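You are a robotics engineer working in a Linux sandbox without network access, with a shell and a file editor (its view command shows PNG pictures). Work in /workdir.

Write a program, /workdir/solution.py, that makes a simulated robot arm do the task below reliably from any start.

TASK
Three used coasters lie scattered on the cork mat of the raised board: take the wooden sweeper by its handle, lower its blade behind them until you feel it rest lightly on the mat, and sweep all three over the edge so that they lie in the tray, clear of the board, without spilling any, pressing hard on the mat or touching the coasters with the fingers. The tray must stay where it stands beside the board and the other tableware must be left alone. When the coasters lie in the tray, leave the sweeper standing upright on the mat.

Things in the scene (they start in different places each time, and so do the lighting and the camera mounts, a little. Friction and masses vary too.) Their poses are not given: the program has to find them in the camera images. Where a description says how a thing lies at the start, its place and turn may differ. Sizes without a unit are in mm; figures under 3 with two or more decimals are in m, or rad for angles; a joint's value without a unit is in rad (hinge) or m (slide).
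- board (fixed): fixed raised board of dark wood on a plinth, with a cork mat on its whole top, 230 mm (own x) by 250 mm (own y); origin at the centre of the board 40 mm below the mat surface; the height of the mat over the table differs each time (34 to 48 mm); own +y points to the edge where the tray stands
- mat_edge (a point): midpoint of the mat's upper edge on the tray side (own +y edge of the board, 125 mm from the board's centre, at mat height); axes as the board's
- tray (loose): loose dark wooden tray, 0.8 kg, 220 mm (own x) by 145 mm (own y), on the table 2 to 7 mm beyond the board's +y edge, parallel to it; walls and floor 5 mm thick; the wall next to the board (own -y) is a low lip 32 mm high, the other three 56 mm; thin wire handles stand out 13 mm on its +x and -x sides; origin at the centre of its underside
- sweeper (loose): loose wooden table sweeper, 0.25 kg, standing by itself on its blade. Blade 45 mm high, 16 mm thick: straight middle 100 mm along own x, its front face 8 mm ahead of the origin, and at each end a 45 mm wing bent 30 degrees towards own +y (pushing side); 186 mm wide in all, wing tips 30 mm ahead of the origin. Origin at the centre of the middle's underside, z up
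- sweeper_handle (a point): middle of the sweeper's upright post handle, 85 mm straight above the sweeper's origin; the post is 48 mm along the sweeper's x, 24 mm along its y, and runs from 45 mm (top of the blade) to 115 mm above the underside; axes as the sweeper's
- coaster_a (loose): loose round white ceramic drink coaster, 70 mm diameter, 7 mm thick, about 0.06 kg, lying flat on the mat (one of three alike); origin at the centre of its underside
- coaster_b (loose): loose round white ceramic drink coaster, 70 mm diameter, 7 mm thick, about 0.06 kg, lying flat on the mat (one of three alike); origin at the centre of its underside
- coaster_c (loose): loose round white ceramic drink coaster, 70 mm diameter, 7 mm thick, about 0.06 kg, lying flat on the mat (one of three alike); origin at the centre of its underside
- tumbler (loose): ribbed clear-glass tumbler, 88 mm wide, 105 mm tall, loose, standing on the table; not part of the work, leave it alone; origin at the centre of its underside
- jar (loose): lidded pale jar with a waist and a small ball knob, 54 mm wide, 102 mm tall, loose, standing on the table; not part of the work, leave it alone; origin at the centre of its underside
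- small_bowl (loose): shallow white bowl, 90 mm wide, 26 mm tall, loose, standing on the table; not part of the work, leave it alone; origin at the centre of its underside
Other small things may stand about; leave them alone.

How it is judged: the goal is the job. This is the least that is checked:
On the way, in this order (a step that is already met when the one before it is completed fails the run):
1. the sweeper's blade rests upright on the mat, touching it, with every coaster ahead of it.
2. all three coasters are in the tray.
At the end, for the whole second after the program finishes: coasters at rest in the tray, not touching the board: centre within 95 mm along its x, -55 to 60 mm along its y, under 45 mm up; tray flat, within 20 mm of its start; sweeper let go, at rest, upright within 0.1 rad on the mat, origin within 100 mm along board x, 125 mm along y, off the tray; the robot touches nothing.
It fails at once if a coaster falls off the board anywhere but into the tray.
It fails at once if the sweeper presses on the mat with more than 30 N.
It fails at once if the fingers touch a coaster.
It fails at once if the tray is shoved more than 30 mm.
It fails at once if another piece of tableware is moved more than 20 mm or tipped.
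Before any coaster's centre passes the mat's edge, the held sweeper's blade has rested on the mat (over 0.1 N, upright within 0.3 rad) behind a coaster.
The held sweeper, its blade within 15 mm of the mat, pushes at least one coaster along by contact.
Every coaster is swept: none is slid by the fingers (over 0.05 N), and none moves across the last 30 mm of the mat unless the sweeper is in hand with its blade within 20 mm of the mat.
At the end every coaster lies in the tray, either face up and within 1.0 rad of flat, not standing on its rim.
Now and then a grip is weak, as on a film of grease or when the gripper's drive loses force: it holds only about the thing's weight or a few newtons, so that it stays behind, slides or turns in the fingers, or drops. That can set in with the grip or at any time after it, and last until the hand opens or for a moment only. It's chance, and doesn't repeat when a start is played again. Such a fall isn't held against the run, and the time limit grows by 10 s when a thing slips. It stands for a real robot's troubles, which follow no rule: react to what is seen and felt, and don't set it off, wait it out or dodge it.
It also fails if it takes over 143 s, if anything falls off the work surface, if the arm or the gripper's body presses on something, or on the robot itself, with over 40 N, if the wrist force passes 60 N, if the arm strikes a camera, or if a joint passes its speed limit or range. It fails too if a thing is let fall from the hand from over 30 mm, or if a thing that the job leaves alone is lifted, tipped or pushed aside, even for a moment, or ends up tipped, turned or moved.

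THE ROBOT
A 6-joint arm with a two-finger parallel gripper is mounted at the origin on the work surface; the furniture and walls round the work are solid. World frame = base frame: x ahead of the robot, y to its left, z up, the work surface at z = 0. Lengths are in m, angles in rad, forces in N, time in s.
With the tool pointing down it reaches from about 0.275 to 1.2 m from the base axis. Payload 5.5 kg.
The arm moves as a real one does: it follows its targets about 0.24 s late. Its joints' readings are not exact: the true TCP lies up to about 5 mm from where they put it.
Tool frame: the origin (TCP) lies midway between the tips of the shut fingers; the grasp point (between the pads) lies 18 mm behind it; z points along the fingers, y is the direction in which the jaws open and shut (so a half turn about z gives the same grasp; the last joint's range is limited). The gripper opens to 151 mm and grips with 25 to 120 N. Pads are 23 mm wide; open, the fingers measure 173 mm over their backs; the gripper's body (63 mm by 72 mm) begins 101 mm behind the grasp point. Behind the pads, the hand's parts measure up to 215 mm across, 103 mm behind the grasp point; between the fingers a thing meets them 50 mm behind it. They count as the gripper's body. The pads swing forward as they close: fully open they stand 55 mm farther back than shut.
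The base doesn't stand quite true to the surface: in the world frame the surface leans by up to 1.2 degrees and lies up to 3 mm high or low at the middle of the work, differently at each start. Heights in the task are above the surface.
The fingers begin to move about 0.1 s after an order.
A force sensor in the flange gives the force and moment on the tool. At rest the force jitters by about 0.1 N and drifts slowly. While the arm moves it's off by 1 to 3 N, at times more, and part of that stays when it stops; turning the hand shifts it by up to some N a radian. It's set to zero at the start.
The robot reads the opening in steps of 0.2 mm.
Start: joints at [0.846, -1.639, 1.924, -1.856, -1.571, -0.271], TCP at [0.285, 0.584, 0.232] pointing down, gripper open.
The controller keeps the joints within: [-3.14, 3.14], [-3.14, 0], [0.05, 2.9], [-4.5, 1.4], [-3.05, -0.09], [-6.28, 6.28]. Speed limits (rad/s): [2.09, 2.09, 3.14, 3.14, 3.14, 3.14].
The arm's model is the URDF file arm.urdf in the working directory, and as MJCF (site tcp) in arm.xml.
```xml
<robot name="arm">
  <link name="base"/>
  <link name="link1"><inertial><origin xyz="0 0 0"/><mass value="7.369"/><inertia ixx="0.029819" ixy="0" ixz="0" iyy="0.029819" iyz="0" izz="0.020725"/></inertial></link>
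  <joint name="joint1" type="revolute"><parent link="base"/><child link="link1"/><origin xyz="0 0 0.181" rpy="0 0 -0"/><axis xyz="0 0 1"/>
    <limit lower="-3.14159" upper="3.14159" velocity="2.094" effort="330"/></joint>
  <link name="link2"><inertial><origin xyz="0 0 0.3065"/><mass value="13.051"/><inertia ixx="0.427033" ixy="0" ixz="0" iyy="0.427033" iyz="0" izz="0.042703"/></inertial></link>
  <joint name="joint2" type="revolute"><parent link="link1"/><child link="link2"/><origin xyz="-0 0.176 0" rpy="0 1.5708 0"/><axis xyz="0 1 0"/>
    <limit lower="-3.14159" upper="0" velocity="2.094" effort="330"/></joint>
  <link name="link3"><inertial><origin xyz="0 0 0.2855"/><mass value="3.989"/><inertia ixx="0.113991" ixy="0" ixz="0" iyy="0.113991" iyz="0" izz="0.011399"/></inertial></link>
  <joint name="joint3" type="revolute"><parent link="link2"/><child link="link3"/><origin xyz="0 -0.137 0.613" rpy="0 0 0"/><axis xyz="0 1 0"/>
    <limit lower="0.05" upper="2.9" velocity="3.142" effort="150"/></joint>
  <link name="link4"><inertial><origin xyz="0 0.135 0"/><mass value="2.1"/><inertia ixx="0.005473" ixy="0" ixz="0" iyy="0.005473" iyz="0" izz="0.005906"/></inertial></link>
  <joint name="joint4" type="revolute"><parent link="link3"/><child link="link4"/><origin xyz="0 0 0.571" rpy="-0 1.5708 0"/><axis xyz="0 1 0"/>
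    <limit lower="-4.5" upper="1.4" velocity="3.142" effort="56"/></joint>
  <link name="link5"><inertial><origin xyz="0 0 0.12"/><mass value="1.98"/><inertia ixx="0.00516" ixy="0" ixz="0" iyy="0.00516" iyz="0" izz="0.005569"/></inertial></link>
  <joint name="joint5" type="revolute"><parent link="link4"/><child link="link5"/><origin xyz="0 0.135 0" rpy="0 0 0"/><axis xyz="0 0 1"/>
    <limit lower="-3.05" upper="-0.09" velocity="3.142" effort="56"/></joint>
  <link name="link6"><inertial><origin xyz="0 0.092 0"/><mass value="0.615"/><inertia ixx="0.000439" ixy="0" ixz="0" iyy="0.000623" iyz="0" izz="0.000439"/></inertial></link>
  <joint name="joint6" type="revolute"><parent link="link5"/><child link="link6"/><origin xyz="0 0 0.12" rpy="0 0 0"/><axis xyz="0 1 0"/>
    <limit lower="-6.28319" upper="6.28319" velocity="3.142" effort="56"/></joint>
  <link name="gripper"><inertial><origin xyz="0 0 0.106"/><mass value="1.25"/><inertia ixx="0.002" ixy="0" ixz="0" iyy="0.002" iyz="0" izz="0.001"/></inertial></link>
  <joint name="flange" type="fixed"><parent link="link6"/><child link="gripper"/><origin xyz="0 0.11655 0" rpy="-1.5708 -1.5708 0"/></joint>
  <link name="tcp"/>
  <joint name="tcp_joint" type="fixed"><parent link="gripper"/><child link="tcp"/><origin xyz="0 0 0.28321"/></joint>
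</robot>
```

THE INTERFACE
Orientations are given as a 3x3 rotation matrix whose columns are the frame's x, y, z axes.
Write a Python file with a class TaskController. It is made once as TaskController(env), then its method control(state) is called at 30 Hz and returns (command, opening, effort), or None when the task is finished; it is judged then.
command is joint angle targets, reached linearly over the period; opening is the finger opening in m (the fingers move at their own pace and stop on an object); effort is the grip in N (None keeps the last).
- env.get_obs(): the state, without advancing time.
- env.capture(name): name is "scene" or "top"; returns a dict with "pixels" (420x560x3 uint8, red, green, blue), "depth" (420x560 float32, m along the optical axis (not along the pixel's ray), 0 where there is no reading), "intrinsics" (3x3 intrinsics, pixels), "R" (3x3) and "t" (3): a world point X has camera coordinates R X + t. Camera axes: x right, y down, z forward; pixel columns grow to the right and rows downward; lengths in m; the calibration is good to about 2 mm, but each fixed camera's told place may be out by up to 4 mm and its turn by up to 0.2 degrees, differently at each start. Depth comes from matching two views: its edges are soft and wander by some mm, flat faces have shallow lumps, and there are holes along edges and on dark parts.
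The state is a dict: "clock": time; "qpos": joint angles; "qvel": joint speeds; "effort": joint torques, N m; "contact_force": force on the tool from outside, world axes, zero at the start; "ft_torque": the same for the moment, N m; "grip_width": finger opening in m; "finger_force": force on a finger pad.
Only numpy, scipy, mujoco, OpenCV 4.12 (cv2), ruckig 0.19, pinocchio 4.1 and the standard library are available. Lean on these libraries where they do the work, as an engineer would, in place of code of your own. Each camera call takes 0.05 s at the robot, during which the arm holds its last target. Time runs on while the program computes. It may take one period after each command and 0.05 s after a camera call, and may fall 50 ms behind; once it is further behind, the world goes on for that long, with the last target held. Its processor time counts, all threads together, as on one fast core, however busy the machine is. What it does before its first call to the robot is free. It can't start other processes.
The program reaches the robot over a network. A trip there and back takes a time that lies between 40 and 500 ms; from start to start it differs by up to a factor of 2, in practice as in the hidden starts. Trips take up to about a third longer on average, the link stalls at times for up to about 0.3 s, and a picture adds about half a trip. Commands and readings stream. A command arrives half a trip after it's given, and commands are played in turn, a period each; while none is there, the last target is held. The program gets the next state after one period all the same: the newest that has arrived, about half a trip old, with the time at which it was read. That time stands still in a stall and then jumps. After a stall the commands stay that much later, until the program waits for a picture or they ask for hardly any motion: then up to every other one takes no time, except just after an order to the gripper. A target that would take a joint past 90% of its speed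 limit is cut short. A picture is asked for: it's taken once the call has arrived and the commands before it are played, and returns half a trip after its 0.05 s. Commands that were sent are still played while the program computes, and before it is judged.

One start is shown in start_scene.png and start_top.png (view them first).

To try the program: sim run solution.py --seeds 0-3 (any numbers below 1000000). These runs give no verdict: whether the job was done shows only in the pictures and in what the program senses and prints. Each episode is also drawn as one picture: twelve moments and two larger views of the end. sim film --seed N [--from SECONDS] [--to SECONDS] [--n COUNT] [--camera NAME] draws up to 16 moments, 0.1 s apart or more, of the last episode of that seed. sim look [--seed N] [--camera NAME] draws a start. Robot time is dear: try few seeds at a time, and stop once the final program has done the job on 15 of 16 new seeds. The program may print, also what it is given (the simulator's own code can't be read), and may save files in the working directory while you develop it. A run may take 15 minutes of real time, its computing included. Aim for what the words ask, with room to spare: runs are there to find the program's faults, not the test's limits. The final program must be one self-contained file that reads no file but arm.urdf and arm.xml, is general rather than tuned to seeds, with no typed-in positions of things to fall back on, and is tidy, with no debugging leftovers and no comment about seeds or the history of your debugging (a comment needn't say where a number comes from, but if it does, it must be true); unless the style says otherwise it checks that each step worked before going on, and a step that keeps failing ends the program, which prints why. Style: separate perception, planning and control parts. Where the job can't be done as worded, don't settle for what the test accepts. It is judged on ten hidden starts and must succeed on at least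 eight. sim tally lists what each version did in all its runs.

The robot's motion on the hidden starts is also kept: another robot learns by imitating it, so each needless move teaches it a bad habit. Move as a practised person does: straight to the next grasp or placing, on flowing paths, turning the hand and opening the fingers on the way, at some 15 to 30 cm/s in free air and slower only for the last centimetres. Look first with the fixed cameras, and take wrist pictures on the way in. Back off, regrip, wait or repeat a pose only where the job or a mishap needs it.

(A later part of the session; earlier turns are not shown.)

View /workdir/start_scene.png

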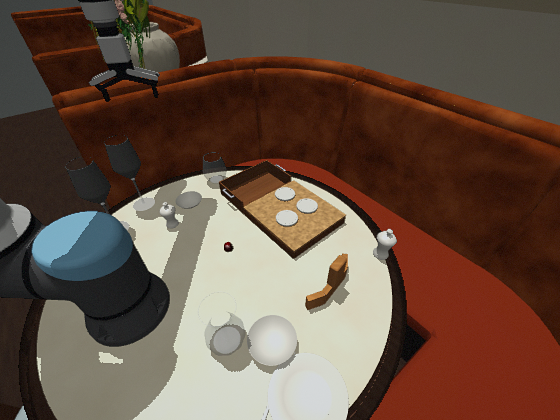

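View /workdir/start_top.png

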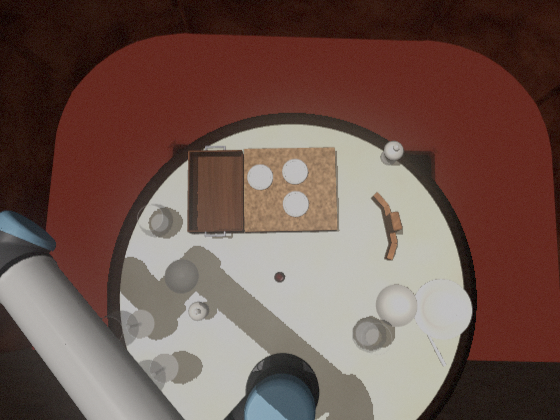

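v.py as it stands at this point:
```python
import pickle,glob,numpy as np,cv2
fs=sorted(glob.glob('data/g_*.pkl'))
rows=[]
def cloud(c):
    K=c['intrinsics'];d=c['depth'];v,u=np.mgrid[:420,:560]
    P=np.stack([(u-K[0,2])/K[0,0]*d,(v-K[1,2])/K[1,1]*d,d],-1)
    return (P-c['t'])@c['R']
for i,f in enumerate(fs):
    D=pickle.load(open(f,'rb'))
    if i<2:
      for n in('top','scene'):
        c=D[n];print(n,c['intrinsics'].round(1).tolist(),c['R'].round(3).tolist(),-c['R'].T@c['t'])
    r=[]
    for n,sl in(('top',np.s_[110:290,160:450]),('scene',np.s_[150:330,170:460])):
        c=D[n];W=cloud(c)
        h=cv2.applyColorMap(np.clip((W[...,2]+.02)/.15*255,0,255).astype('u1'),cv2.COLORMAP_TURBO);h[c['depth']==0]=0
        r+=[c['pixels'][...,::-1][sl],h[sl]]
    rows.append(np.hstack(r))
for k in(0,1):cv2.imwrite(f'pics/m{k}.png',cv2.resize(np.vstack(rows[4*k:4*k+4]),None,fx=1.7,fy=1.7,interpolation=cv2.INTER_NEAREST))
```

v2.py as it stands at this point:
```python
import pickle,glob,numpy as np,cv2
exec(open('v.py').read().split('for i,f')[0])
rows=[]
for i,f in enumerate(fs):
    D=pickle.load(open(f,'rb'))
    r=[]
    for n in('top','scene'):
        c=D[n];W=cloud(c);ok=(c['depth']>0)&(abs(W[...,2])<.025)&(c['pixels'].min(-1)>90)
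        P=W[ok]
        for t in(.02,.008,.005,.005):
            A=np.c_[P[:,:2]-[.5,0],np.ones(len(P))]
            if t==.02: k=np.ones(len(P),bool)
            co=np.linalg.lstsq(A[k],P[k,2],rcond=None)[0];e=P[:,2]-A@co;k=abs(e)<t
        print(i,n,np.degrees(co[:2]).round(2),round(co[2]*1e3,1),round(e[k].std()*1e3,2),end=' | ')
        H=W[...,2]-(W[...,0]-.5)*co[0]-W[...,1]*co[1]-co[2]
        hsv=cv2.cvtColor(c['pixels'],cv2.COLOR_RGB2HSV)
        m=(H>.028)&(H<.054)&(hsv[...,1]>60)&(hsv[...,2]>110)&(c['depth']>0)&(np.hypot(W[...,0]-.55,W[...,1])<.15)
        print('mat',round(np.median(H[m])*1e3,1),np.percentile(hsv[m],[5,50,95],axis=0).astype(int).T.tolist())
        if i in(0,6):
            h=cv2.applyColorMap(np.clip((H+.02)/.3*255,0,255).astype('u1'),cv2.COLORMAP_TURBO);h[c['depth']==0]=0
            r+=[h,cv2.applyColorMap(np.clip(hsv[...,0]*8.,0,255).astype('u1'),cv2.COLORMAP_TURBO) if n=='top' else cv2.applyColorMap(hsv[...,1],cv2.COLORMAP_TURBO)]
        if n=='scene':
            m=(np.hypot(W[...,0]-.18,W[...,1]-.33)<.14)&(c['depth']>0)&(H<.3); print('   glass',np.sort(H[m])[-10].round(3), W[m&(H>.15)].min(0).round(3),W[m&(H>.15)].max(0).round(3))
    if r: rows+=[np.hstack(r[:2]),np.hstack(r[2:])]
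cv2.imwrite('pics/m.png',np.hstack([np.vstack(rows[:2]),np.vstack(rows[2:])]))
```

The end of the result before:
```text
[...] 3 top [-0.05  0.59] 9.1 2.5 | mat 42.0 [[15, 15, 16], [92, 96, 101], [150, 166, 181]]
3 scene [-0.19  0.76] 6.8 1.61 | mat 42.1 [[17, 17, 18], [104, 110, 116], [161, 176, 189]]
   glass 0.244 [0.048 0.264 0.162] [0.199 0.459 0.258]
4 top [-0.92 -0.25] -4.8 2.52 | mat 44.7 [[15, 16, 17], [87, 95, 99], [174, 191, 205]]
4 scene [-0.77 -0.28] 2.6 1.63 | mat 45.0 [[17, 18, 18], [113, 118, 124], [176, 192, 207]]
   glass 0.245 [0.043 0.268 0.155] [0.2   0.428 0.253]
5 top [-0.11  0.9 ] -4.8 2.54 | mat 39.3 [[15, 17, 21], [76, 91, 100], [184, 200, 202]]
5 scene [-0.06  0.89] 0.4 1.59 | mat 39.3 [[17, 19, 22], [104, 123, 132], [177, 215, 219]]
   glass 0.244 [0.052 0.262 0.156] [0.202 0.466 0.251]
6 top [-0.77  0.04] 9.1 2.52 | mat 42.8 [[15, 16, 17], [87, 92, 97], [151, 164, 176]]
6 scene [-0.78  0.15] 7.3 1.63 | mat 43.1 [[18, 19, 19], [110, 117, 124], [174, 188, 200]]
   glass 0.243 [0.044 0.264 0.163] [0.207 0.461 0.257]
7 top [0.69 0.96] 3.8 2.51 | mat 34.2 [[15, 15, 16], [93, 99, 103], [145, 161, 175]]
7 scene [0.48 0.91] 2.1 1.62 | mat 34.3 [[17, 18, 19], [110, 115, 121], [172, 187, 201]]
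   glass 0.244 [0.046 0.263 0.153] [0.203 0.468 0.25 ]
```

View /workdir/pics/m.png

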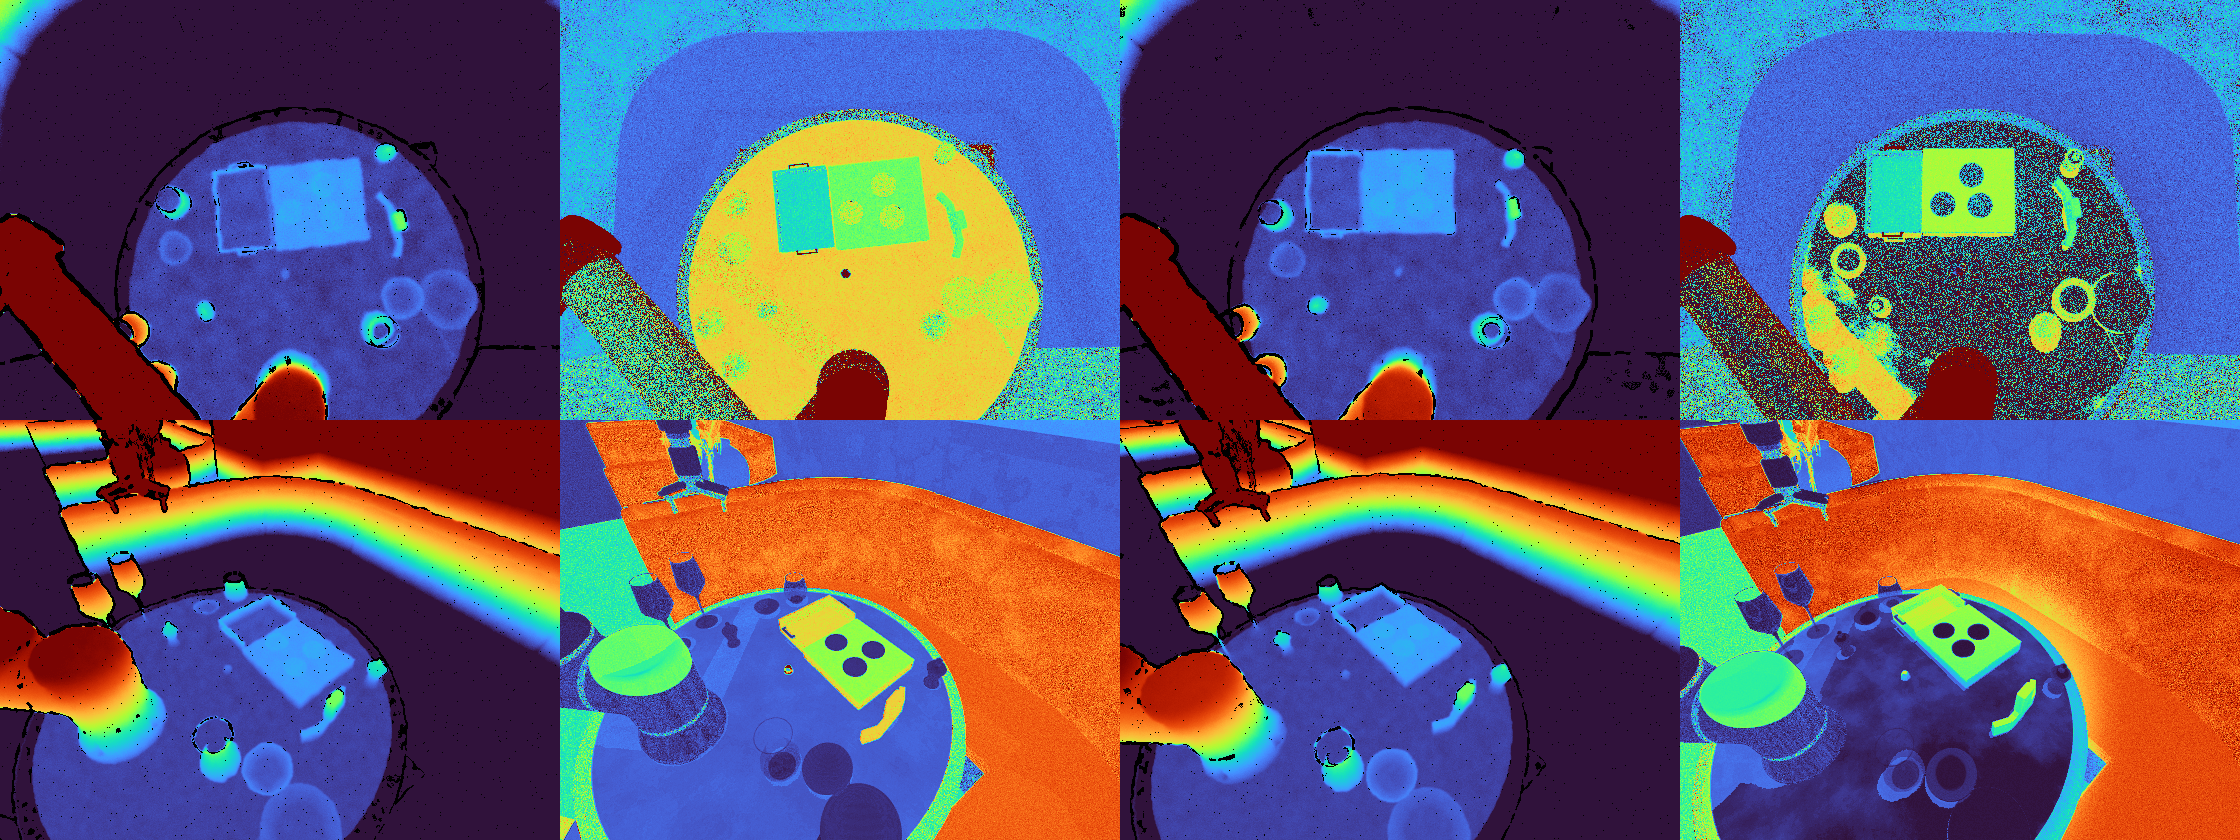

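```bash
cd /workdir; cat > p_head.py <<'E'
"""Sweep three coasters off a raised board into a tray with a hand-held sweeper.

The file has three parts:
  perception  camera pictures -> poses of board, tray, coasters and sweeper
  planning    poses -> grasps, paths and their timing
  control     paths -> joint targets, guarded by force and grip, and the job's steps

Poses are 4x4 matrices. Unless a name says otherwise they are in the work frame: the
board's axes, with the origin on the table under the board's centre.
"""
import os
from collections import deque
from dataclasses import dataclass

import cv2
import mujoco
import numpy as np
from scipy.optimize import least_squares
from scipy.spatial.transform import Rotation

cv2.setNumThreads(1)

# Sizes of the things, in m.
MAT_HALF = np.array([0.115, 0.125])
TRAY_HALF = np.array([0.110, 0.0725])
TRAY_GAP = 0.0045
TRAY_WALL = 0.005
TRAY_LIP_HEIGHT = 0.032
TRAY_WALL_HEIGHT = 0.056
COASTER_COUNT = 3
COASTER_RADIUS = 0.035
COASTER_THICKNESS = 0.007
BLADE_HALF_THICKNESS = 0.008
BLADE_HALF_WIDTH = 0.093
HANDLE = np.array([0.0, 0.0, 0.085])
HANDLE_THICKNESS = 0.024
HANDLE_WIDTH = 0.048
SWEEPER_HEIGHT = 0.115

UP = np.array([0.0, 0.0, 1.0])


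class JobFailed(Exception):
    """A step cannot be done; the message says why."""


def pose(position=(0, 0, 0), rotation=np.eye(3)):
    matrix = np.eye(4)
    matrix[:3, :3], matrix[:3, 3] = rotation, position
    return matrix


def turn(rotvec):
    return Rotation.from_rotvec(rotvec).as_matrix()


def rotvec_of(rotation):
    return Rotation.from_matrix(rotation).as_rotvec()


def upright(x, y, z, yaw=0.0):
    return pose((x, y, z), turn(yaw * UP))


def shifted(frame, offset):
    return pose(frame[:3, 3] + offset, frame[:3, :3])


def transform(frame, points):
    return points @ frame[:3, :3].T + frame[:3, 3]


def into(frame, points):
    return (points - frame[:3, 3]) @ frame[:3, :3]


def yaw_of(frame):
    return np.arctan2(frame[1, 0], frame[0, 0])


def lean_of(frame):
    return np.arccos(np.clip(frame[2, 2], -1, 1))


E
cat > p_perc.py <<'E'
# --------------------------------------------------------------------------------------
# Perception
# --------------------------------------------------------------------------------------

def sweeper_boxes():
    """The sweeper as boxes in its own frame: (pose, half sizes)."""
    boxes = [(pose((0, 0, 0.0225)), np.array([0.050, 0.008, 0.0225])),
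             (pose((0, 0, 0.080)), np.array([0.024, 0.012, 0.035]))]
    for side in (-1, 1):
        bend = turn(side * np.radians(30) * UP)
        centre = np.array([side * 0.050, 0, 0.0225]) + bend[:, 0] * side * 0.0225
        boxes.append((pose(centre, bend), np.array([0.0225, 0.008, 0.0225])))
    return boxes


SWEEPER_BOXES = sweeper_boxes()
SWEEPER_CORNERS = np.vstack([transform(frame, half * (np.indices((2, 2, 2)).reshape(3, -1).T * 2 - 1))
                             for frame, half in SWEEPER_BOXES])


def sweeper_distance(points):
    """Signed distance to the sweeper's surface of points given in its own frame."""
    distances = []
    for frame, half in SWEEPER_BOXES:
        excess = np.abs(into(frame, points)) - half
        distances.append(np.linalg.norm(np.maximum(excess, 0), axis=1) + np.minimum(excess.max(1), 0))
    return np.min(distances, axis=0)


def components(mask, min_pixels):
    """Connected parts of a mask, the largest first."""
    count, labels, stats, _ = cv2.connectedComponentsWithStats(mask.astype(np.uint8))
    order = 1 + np.argsort(-stats[1:count, cv2.CC_STAT_AREA])
    return [labels == i for i in order if stats[i, cv2.CC_STAT_AREA] >= min_pixels]


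def morph(mask, operation, size):
    return cv2.morphologyEx(mask.astype(np.uint8), operation, np.ones((size, size), np.uint8)) > 0


def outline(mask):
    contours, _ = cv2.findContours(mask.astype(np.uint8), cv2.RETR_EXTERNAL, cv2.CHAIN_APPROX_NONE)
    return max(contours, key=len)[:, 0]


class View:
    """One picture, with a point for each pixel, in a given frame."""

    CELL = 0.001

    def __init__(self, picture, frame=np.eye(4)):
        self.picture = picture
        self.intrinsics = np.asarray(picture["intrinsics"], float)
        self.to_camera = pose(picture["t"], picture["R"]) @ frame
        depth = picture["depth"]
        rows, cols = np.indices(depth.shape, dtype=np.float32)
        (fx, _, cx), (_, fy, cy) = self.intrinsics[:2]
        self.points = into(self.to_camera, np.dstack([(cols - cx) / fx * depth, (rows - cy) / fy * depth, depth]))
        self.valid = depth > 0
        self.height = np.where(self.valid, self.points[..., 2], -1.0)
        self.hsv = cv2.cvtColor(picture["pixels"], cv2.COLOR_RGB2HSV)

    def project(self, points):
        image = transform(self.to_camera, points) @ self.intrinsics.T
        return (image[..., :2] / image[..., 2:]).astype(np.float32)

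    def plan_view(self, low, high, height):
        """Colours (HSV) and xy of a grid on a level plane, resampled from the picture."""
        grid = np.dstack(np.meshgrid(np.arange(low[0], high[0], self.CELL), np.arange(low[1], high[1], self.CELL)))
        pixels = self.project(np.dstack([grid, np.full(grid.shape[:2], height)]))
        colours = cv2.remap(self.picture["pixels"], pixels, None, cv2.INTER_LINEAR)
        return cv2.cvtColor(colours, cv2.COLOR_RGB2HSV), grid


def is_wood(hsv, lowest_hue):
    """Brown pixels; the hue rises from dark wood over light wood to cork."""
    return (hsv[..., 0] >= lowest_hue) & (hsv[..., 0] <= 26) & (hsv[..., 1] > 60) & (hsv[..., 2] > 35)


def find_table(view):
    """A frame that lies in the table's surface."""
    points = view.points[(np.abs(view.height) < 0.03) & (view.hsv[..., 1] < 70) & (view.hsv[..., 2] > 60)][::3]
    if len(points) < 1000:
        raise JobFailed("the table is not seen")
    design = np.c_[points[:, :2], np.ones(len(points))]
    keep = np.ones(len(points), bool)
    for tolerance in (0.012, 0.007, 0.005, 0.005, 0.005):
        plane = np.linalg.lstsq(design[keep], points[keep, 2], rcond=None)[0]
        keep = np.abs(design @ plane - points[:, 2]) < tolerance
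    return pose((0, 0, plane[2]), turn([np.arctan(plane[1]), -np.arctan(plane[0]), 0]))


def find_mat(view):
    """The work frame and the mat's height, from a view in the table's frame."""
    cork = is_wood(view.hsv, 12) & (view.height > 0.026) & (view.height < 0.056)
    parts = components(morph(morph(cork, cv2.MORPH_CLOSE, 3), cv2.MORPH_OPEN, 3), 1000)
    if not parts:
        raise JobFailed("the cork mat is not seen")
    inner = morph(parts[0], cv2.MORPH_ERODE, 7) & cork
    height = float(np.median(view.height[inner]))
    middle = view.points[inner][:, :2].mean(0)

    hsv, grid = view.plan_view(middle - 0.21, middle + 0.21, height)
    shade = np.median(view.hsv[inner], axis=0)
    flat = is_wood(hsv, shade[0] - 3) & (hsv[..., 2] > 0.5 * shade[2])
    cols, rows = outline(components(morph(flat, cv2.MORPH_OPEN, 7), 1)[0]).T
    edge = grid[rows, cols][::2]
    centre, _, angle = cv2.minAreaRect(edge.astype(np.float32))

    def tray_evidence(yaw):
        local = into(upright(*centre, 0, yaw), view.points[dark_wood])
        return np.sum((np.abs(local[:, 0]) < TRAY_HALF[0]) & (np.abs(local[:, 1] - 0.20) < 0.06))

    dark_wood = is_wood(view.hsv, 6) & (np.abs(view.height - 0.025) < 0.035)
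    yaw = max(np.radians(angle) + np.arange(4) * np.pi / 2, key=tray_evidence)

    def misfit(p):
        local = (edge - p[:2]) @ turn(p[2] * UP)[:2, :2]
        return (np.abs(local) - MAT_HALF - p[3]).max(1)

    fit = least_squares(misfit, [*centre, yaw, 0.0], loss="cauchy", f_scale=0.0015)
    if np.median(np.abs(fit.fun)) > 0.003 or abs(fit.x[3]) > 0.006:
        raise JobFailed("the mat's outline does not fit its size")
    return upright(*fit.x[:2], 0, fit.x[2]), height


def find_tray_x(view):
    """How far the tray's middle lies along the board's x, from its dark outline."""
    near = MAT_HALF[1] + TRAY_GAP
    hsv, grid = view.plan_view((-0.16, near + 0.012), (0.16, near + 2 * TRAY_HALF[1] - 0.012), TRAY_WALL_HEIGHT)
    dark = np.mean(is_wood(hsv, 4) | (hsv[..., 2] < 45), axis=0) > 0.5
    across = grid[0, :, 0][components(morph(dark[None], cv2.MORPH_CLOSE, 5), 1)[0][0]]
    # On the camera's side the outline is the wall's foot, on the far side its rim.
    camera = np.linalg.inv(view.to_camera)[:3, 3]
    if across.size * View.CELL < 2 * TRAY_HALF[0] - 0.015:
        raise JobFailed("the tray is not seen")
    stretch = camera[2] / (camera[2] - TRAY_WALL_HEIGHT)
    middles = []
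    for side, x in ((-1, across[0]), (1, across[-1])):
        foot = camera[0] + (x - camera[0]) * stretch
        middles.append((foot if side * (camera[0] - x) > 0 else x) - side * TRAY_HALF[0])
    return float(min(middles, key=abs) if abs(middles[0] - middles[1]) > 0.008 else np.mean(middles))


def is_white(hsv):
    return (hsv[..., 1] < 55) & (hsv[..., 2] > 70)


def find_coasters_on_mat(view, mat_height):
    """Centres (xy) of the white discs on the mat."""
    hsv, grid = view.plan_view(-MAT_HALF + 0.003, MAT_HALF - 0.003, mat_height + COASTER_THICKNESS)
    white = morph(morph(is_white(hsv), cv2.MORPH_CLOSE, 3), cv2.MORPH_OPEN, 5)
    room = cv2.distanceTransform(np.pad(white, 1).astype(np.uint8), cv2.DIST_L2, 5)[1:-1, 1:-1] * View.CELL
    centres = []
    while room.max() > 0.6 * COASTER_RADIUS:
        centre = grid[np.unravel_index(room.argmax(), room.shape)]
        reach = np.linalg.norm(grid - centre, axis=2)
        centres.append(grid[white & (reach < COASTER_RADIUS + 0.003)].mean(0))
        room[reach < 1.3 * COASTER_RADIUS] = 0
    return np.array(centres).reshape(-1, 2)


@dataclass
class Layout:
    """What stays put during the job."""
    world_from_work: np.ndarray
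    camera_frames: dict
    mat_height: float
    tray_x: float

    def support_height(self, points):
        on_mat = np.all(np.abs(points[..., :2]) < MAT_HALF + 0.004, axis=-1)
        return np.where(on_mat, self.mat_height, 0.0)

    def over_tray(self, points, margin):
        middle = np.array([self.tray_x, MAT_HALF[1] + TRAY_GAP + TRAY_HALF[1]])
        return np.all(np.abs(points[..., :2] - middle) < TRAY_HALF + margin, axis=-1)

    def views(self, pictures):
        return {name: View(picture, self.camera_frames[name]) for name, picture in pictures.items()}


def survey(pictures):
    """Find board and tray. Each camera keeps its own work frame, so its own error drops out."""
    frames, heights = {}, []
    for name, picture in pictures.items():
        table = find_table(View(picture))
        mat, height = find_mat(View(picture, table))
        frames[name] = table @ mat
        heights.append(height)
    stack = np.array(list(frames.values()))
    mean = pose(stack[:, :3, 3].mean(0), Rotation.from_matrix(stack[:, :3, :3]).mean().as_matrix())
    if np.ptp(stack[:, :3, 3], axis=0).max() > 0.025:
        raise JobFailed("the cameras disagree about the board")
    return Layout(mean, frames, float(np.mean(heights)), find_tray_x(View(pictures["top"], frames["top"])))


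def sweeper_points(views, layout):
    """Light-wood points that stand clear of the table, the mat and the tray."""
    clouds = []
    for view in views.values():
        clear = view.height - layout.support_height(view.points)
        mask = is_wood(view.hsv, 11) & (view.hsv[..., 1] > 80) & (clear > 0.009) & (view.height < 0.25)
        mask &= np.linalg.norm(view.points[..., :2], axis=2) < 0.5
        mask &= ~(layout.over_tray(view.points, 0.015) & (view.height < TRAY_WALL_HEIGHT + 0.008))
        beside_board = np.all(np.abs(view.points[..., :2]) < MAT_HALF + 0.012, axis=2)
        mask &= ~(beside_board & (view.height < layout.mat_height + 0.009))
        clouds += [view.points[part] for part in components(mask, 40)]
    return clouds


def fit_sweeper(points, start, free):
    """Refine a pose over some of (x, y, z, turn about x, y, z); returns it and its misfit."""
    def placed(values):
        change = np.zeros(6)
        change[list(free)] = values
        return pose(start[:3, 3] + change[:3], turn(change[3:] * 10) @ start[:3, :3])

    fit = least_squares(lambda values: sweeper_distance(into(placed(values), points)), np.zeros(len(free)),
                        loss="soft_l1", f_scale=0.002, x_scale=0.01, max_nfev=20, ftol=1e-3)
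    return placed(fit.x), float(np.mean(np.minimum(np.abs(fit.fun), 0.015)))
E
cat > t1.py <<'E'
import pickle,glob,time
exec(open('p_head.py').read()+open('p_perc.py').read())
rows=[]
for i,f in enumerate(sorted(glob.glob('data/g_*.pkl'))):
    D=pickle.load(open(f,'rb'));pics={n:D[n] for n in('top','scene')}
    t=time.process_time();L=survey(pics);V=L.views(pics);t=time.process_time()-t
    a,b=L.camera_frames.values()
    print(i,round(t,2),'d',((a-b)[:3,3]*1e3).round(1),np.degrees([yaw_of(a),yaw_of(b)]).round(2),'mat',round(L.mat_height,4),'tray',round(L.tray_x*1e3,1),round(find_tray_x(V['scene'])*1e3,1))
    for n in V: print('  ',n,(find_coasters_on_mat(V[n],L.mat_height)*1e3).round().tolist())
    r=[]
    for n in V:
        cl=sweeper_points({n:V[n]},L);P=max(cl,key=len)
        top=P[P[:,2]>.07].mean(0)
        S,e=min((fit_sweeper(P,upright(*top[:2],0,y),(0,1,5)) for y in(0,np.pi)),key=lambda x:x[1])
        print('   sw',n,[len(c) for c in cl],(S[:3,3]*1e3).round(1),np.degrees(yaw_of(S)).round(1),round(e*1e3,2))
        im=cv2.resize(D[n]['pixels'][...,::-1],None,fx=4,fy=4,interpolation=cv2.INTER_CUBIC)
        def poly(p,c=(0,255,0)): cv2.polylines(im,[((V[n].project(p)+.5)*4-.5).round().astype('i4')],True,c,1)
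        for k in range(4): poly(transform(S,SWEEPER_CORNERS[8*k:8*k+8][[1,3,7,5]]))
        sq=np.array([[-1,-1],[1,-1],[1,1],[-1,1.]])
        poly(np.c_[sq*MAT_HALF,[L.mat_height]*4]);poly(np.c_[sq*TRAY_HALF+[L.tray_x,.125+.0045+.0725],[.056]*4],(255,255,0))
        c=(V[n].project(np.array([0,-.04,0.04]))*4).astype(int)
        r.append(cv2.getRectSubPix(im,(1000,480),tuple(map(float,c))))
    rows.append(np.hstack(r))
cv2.imwrite('pics/m.png',np.vstack(rows[:4]))
E
python3 t1.py
```

View /workdir/pics/m.png

```text
0 0.16 d [ 0.1 -1.7  4.8] [5.52 5.52] mat 0.0403 tray 6.4 5.0
   top [[46.0, -19.0], [-42.0, -32.0], [-18.0, 76.0]]
   scene [[45.0, -20.0], [-43.0, -33.0], [-19.0, 76.0]]
   sw top [662] [ -74.3 -197.5    0. ] 9.3 2.25
   sw scene [844] [ -73.4 -196.5    0. ] 9.0 1.25
1 0.14 d [-5.5  4.5  3.2] [13.25 13.18] mat 0.0453 tray 2.8 33.4
   top [[44.0, -14.0], [-46.0, -35.0], [-33.0, 71.0]]
   scene [[-46.0, -35.0], [44.0, -14.0], [-33.0, 71.0]]
   sw top [742] [-154.9 -267.3    0. ] -5.4 2.02
   sw scene [855] [-154.6 -267.3    0. ] -4.9 1.31
2 0.11 d [ 3.4 -2.7  7.4] [-4.98 -4.86] mat 0.0361 tray 0.6 -1.0
   top [[-49.0, -18.0], [46.0, -17.0], [43.0, 77.0]]
   scene [[45.0, -18.0], [42.0, 76.0], [-50.0, -19.0]]
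   sw top [811] [ -14.5 -297.1    0. ] -0.5 2.22
   sw scene [1080] [ -15.7 -296.5    0. ] -0.4 1.22
3 0.12 d [7.9 4.3 2.5] [-6.68 -6.67] mat 0.0421 tray -1.7 19.2
   top [[53.0, -34.0], [34.0, 74.0], [-44.0, -10.0]]
   scene [[55.0, -34.0], [-42.0, -10.0], [36.0, 75.0]]
   sw top [743] [   2.6 -302.1    0. ] 12.7 2.24
   sw scene [898] [   5.8 -301.6    0. ] 10.9 1.44
4 0.12 d [-0.9  1.9 -7.5] [-5.43 -5.04] mat 0.045 tray -0.0 1.0
   top [[47.0, -14.0], [44.0, 82.0], [-40.0, -21.0]]
   scene [[46.0, -13.0], [42.0, 83.0], [-41.0, -20.0]]
   sw top [596] [ -57.1 -211.     0. ] 5.6 2.19
   sw scene [941] [ -56.9 -207.7    0. ] 5.6 1.19
5 0.1 d [-1.6  1.8 -5.3] [-0.85 -0.68] mat 0.0393 tray 8.0 5.0
   top [[47.0, -10.0], [-8.0, 73.0], [-52.0, -9.0]]
   scene [[-53.0, -9.0], [45.0, -9.0], [-9.0, 73.0]]
   sw top [675] [ -40.9 -272.3    0. ] 5.8 2.01
   sw scene [973] [ -35.7 -269.2    0. ] 7.6 1.27
6 0.12 d [0.8 2.3 1.8] [1.19 1.16] mat 0.043 tray 1.5 -5.0
   top [[-39.0, 67.0], [-42.0, -33.0], [40.0, -9.0]]
   scene [[-43.0, -32.0], [-40.0, 67.0], [39.0, -9.0]]
   sw top [252, 141] [ -52.  -276.2    0. ] 9.5 2.91
   sw scene [808] [ -54.8 -271.4    0. ] 8.7 1.34
7 0.11 d [4.4 3.9 1.7] [-1.99 -2.21] mat 0.0342 tray 5.0 25.3
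   top [[46.0, 79.0], [44.0, -24.0], [-41.0, -23.0]]
   scene [[43.0, -24.0], [-42.0, -23.0], [44.0, 79.0]]
   sw top [663] [ -87.5 -339.3    0. ] -15.5 2.59
   sw scene [1227] [ -83.9 -336.5    0. ] -13.7 1.13
```

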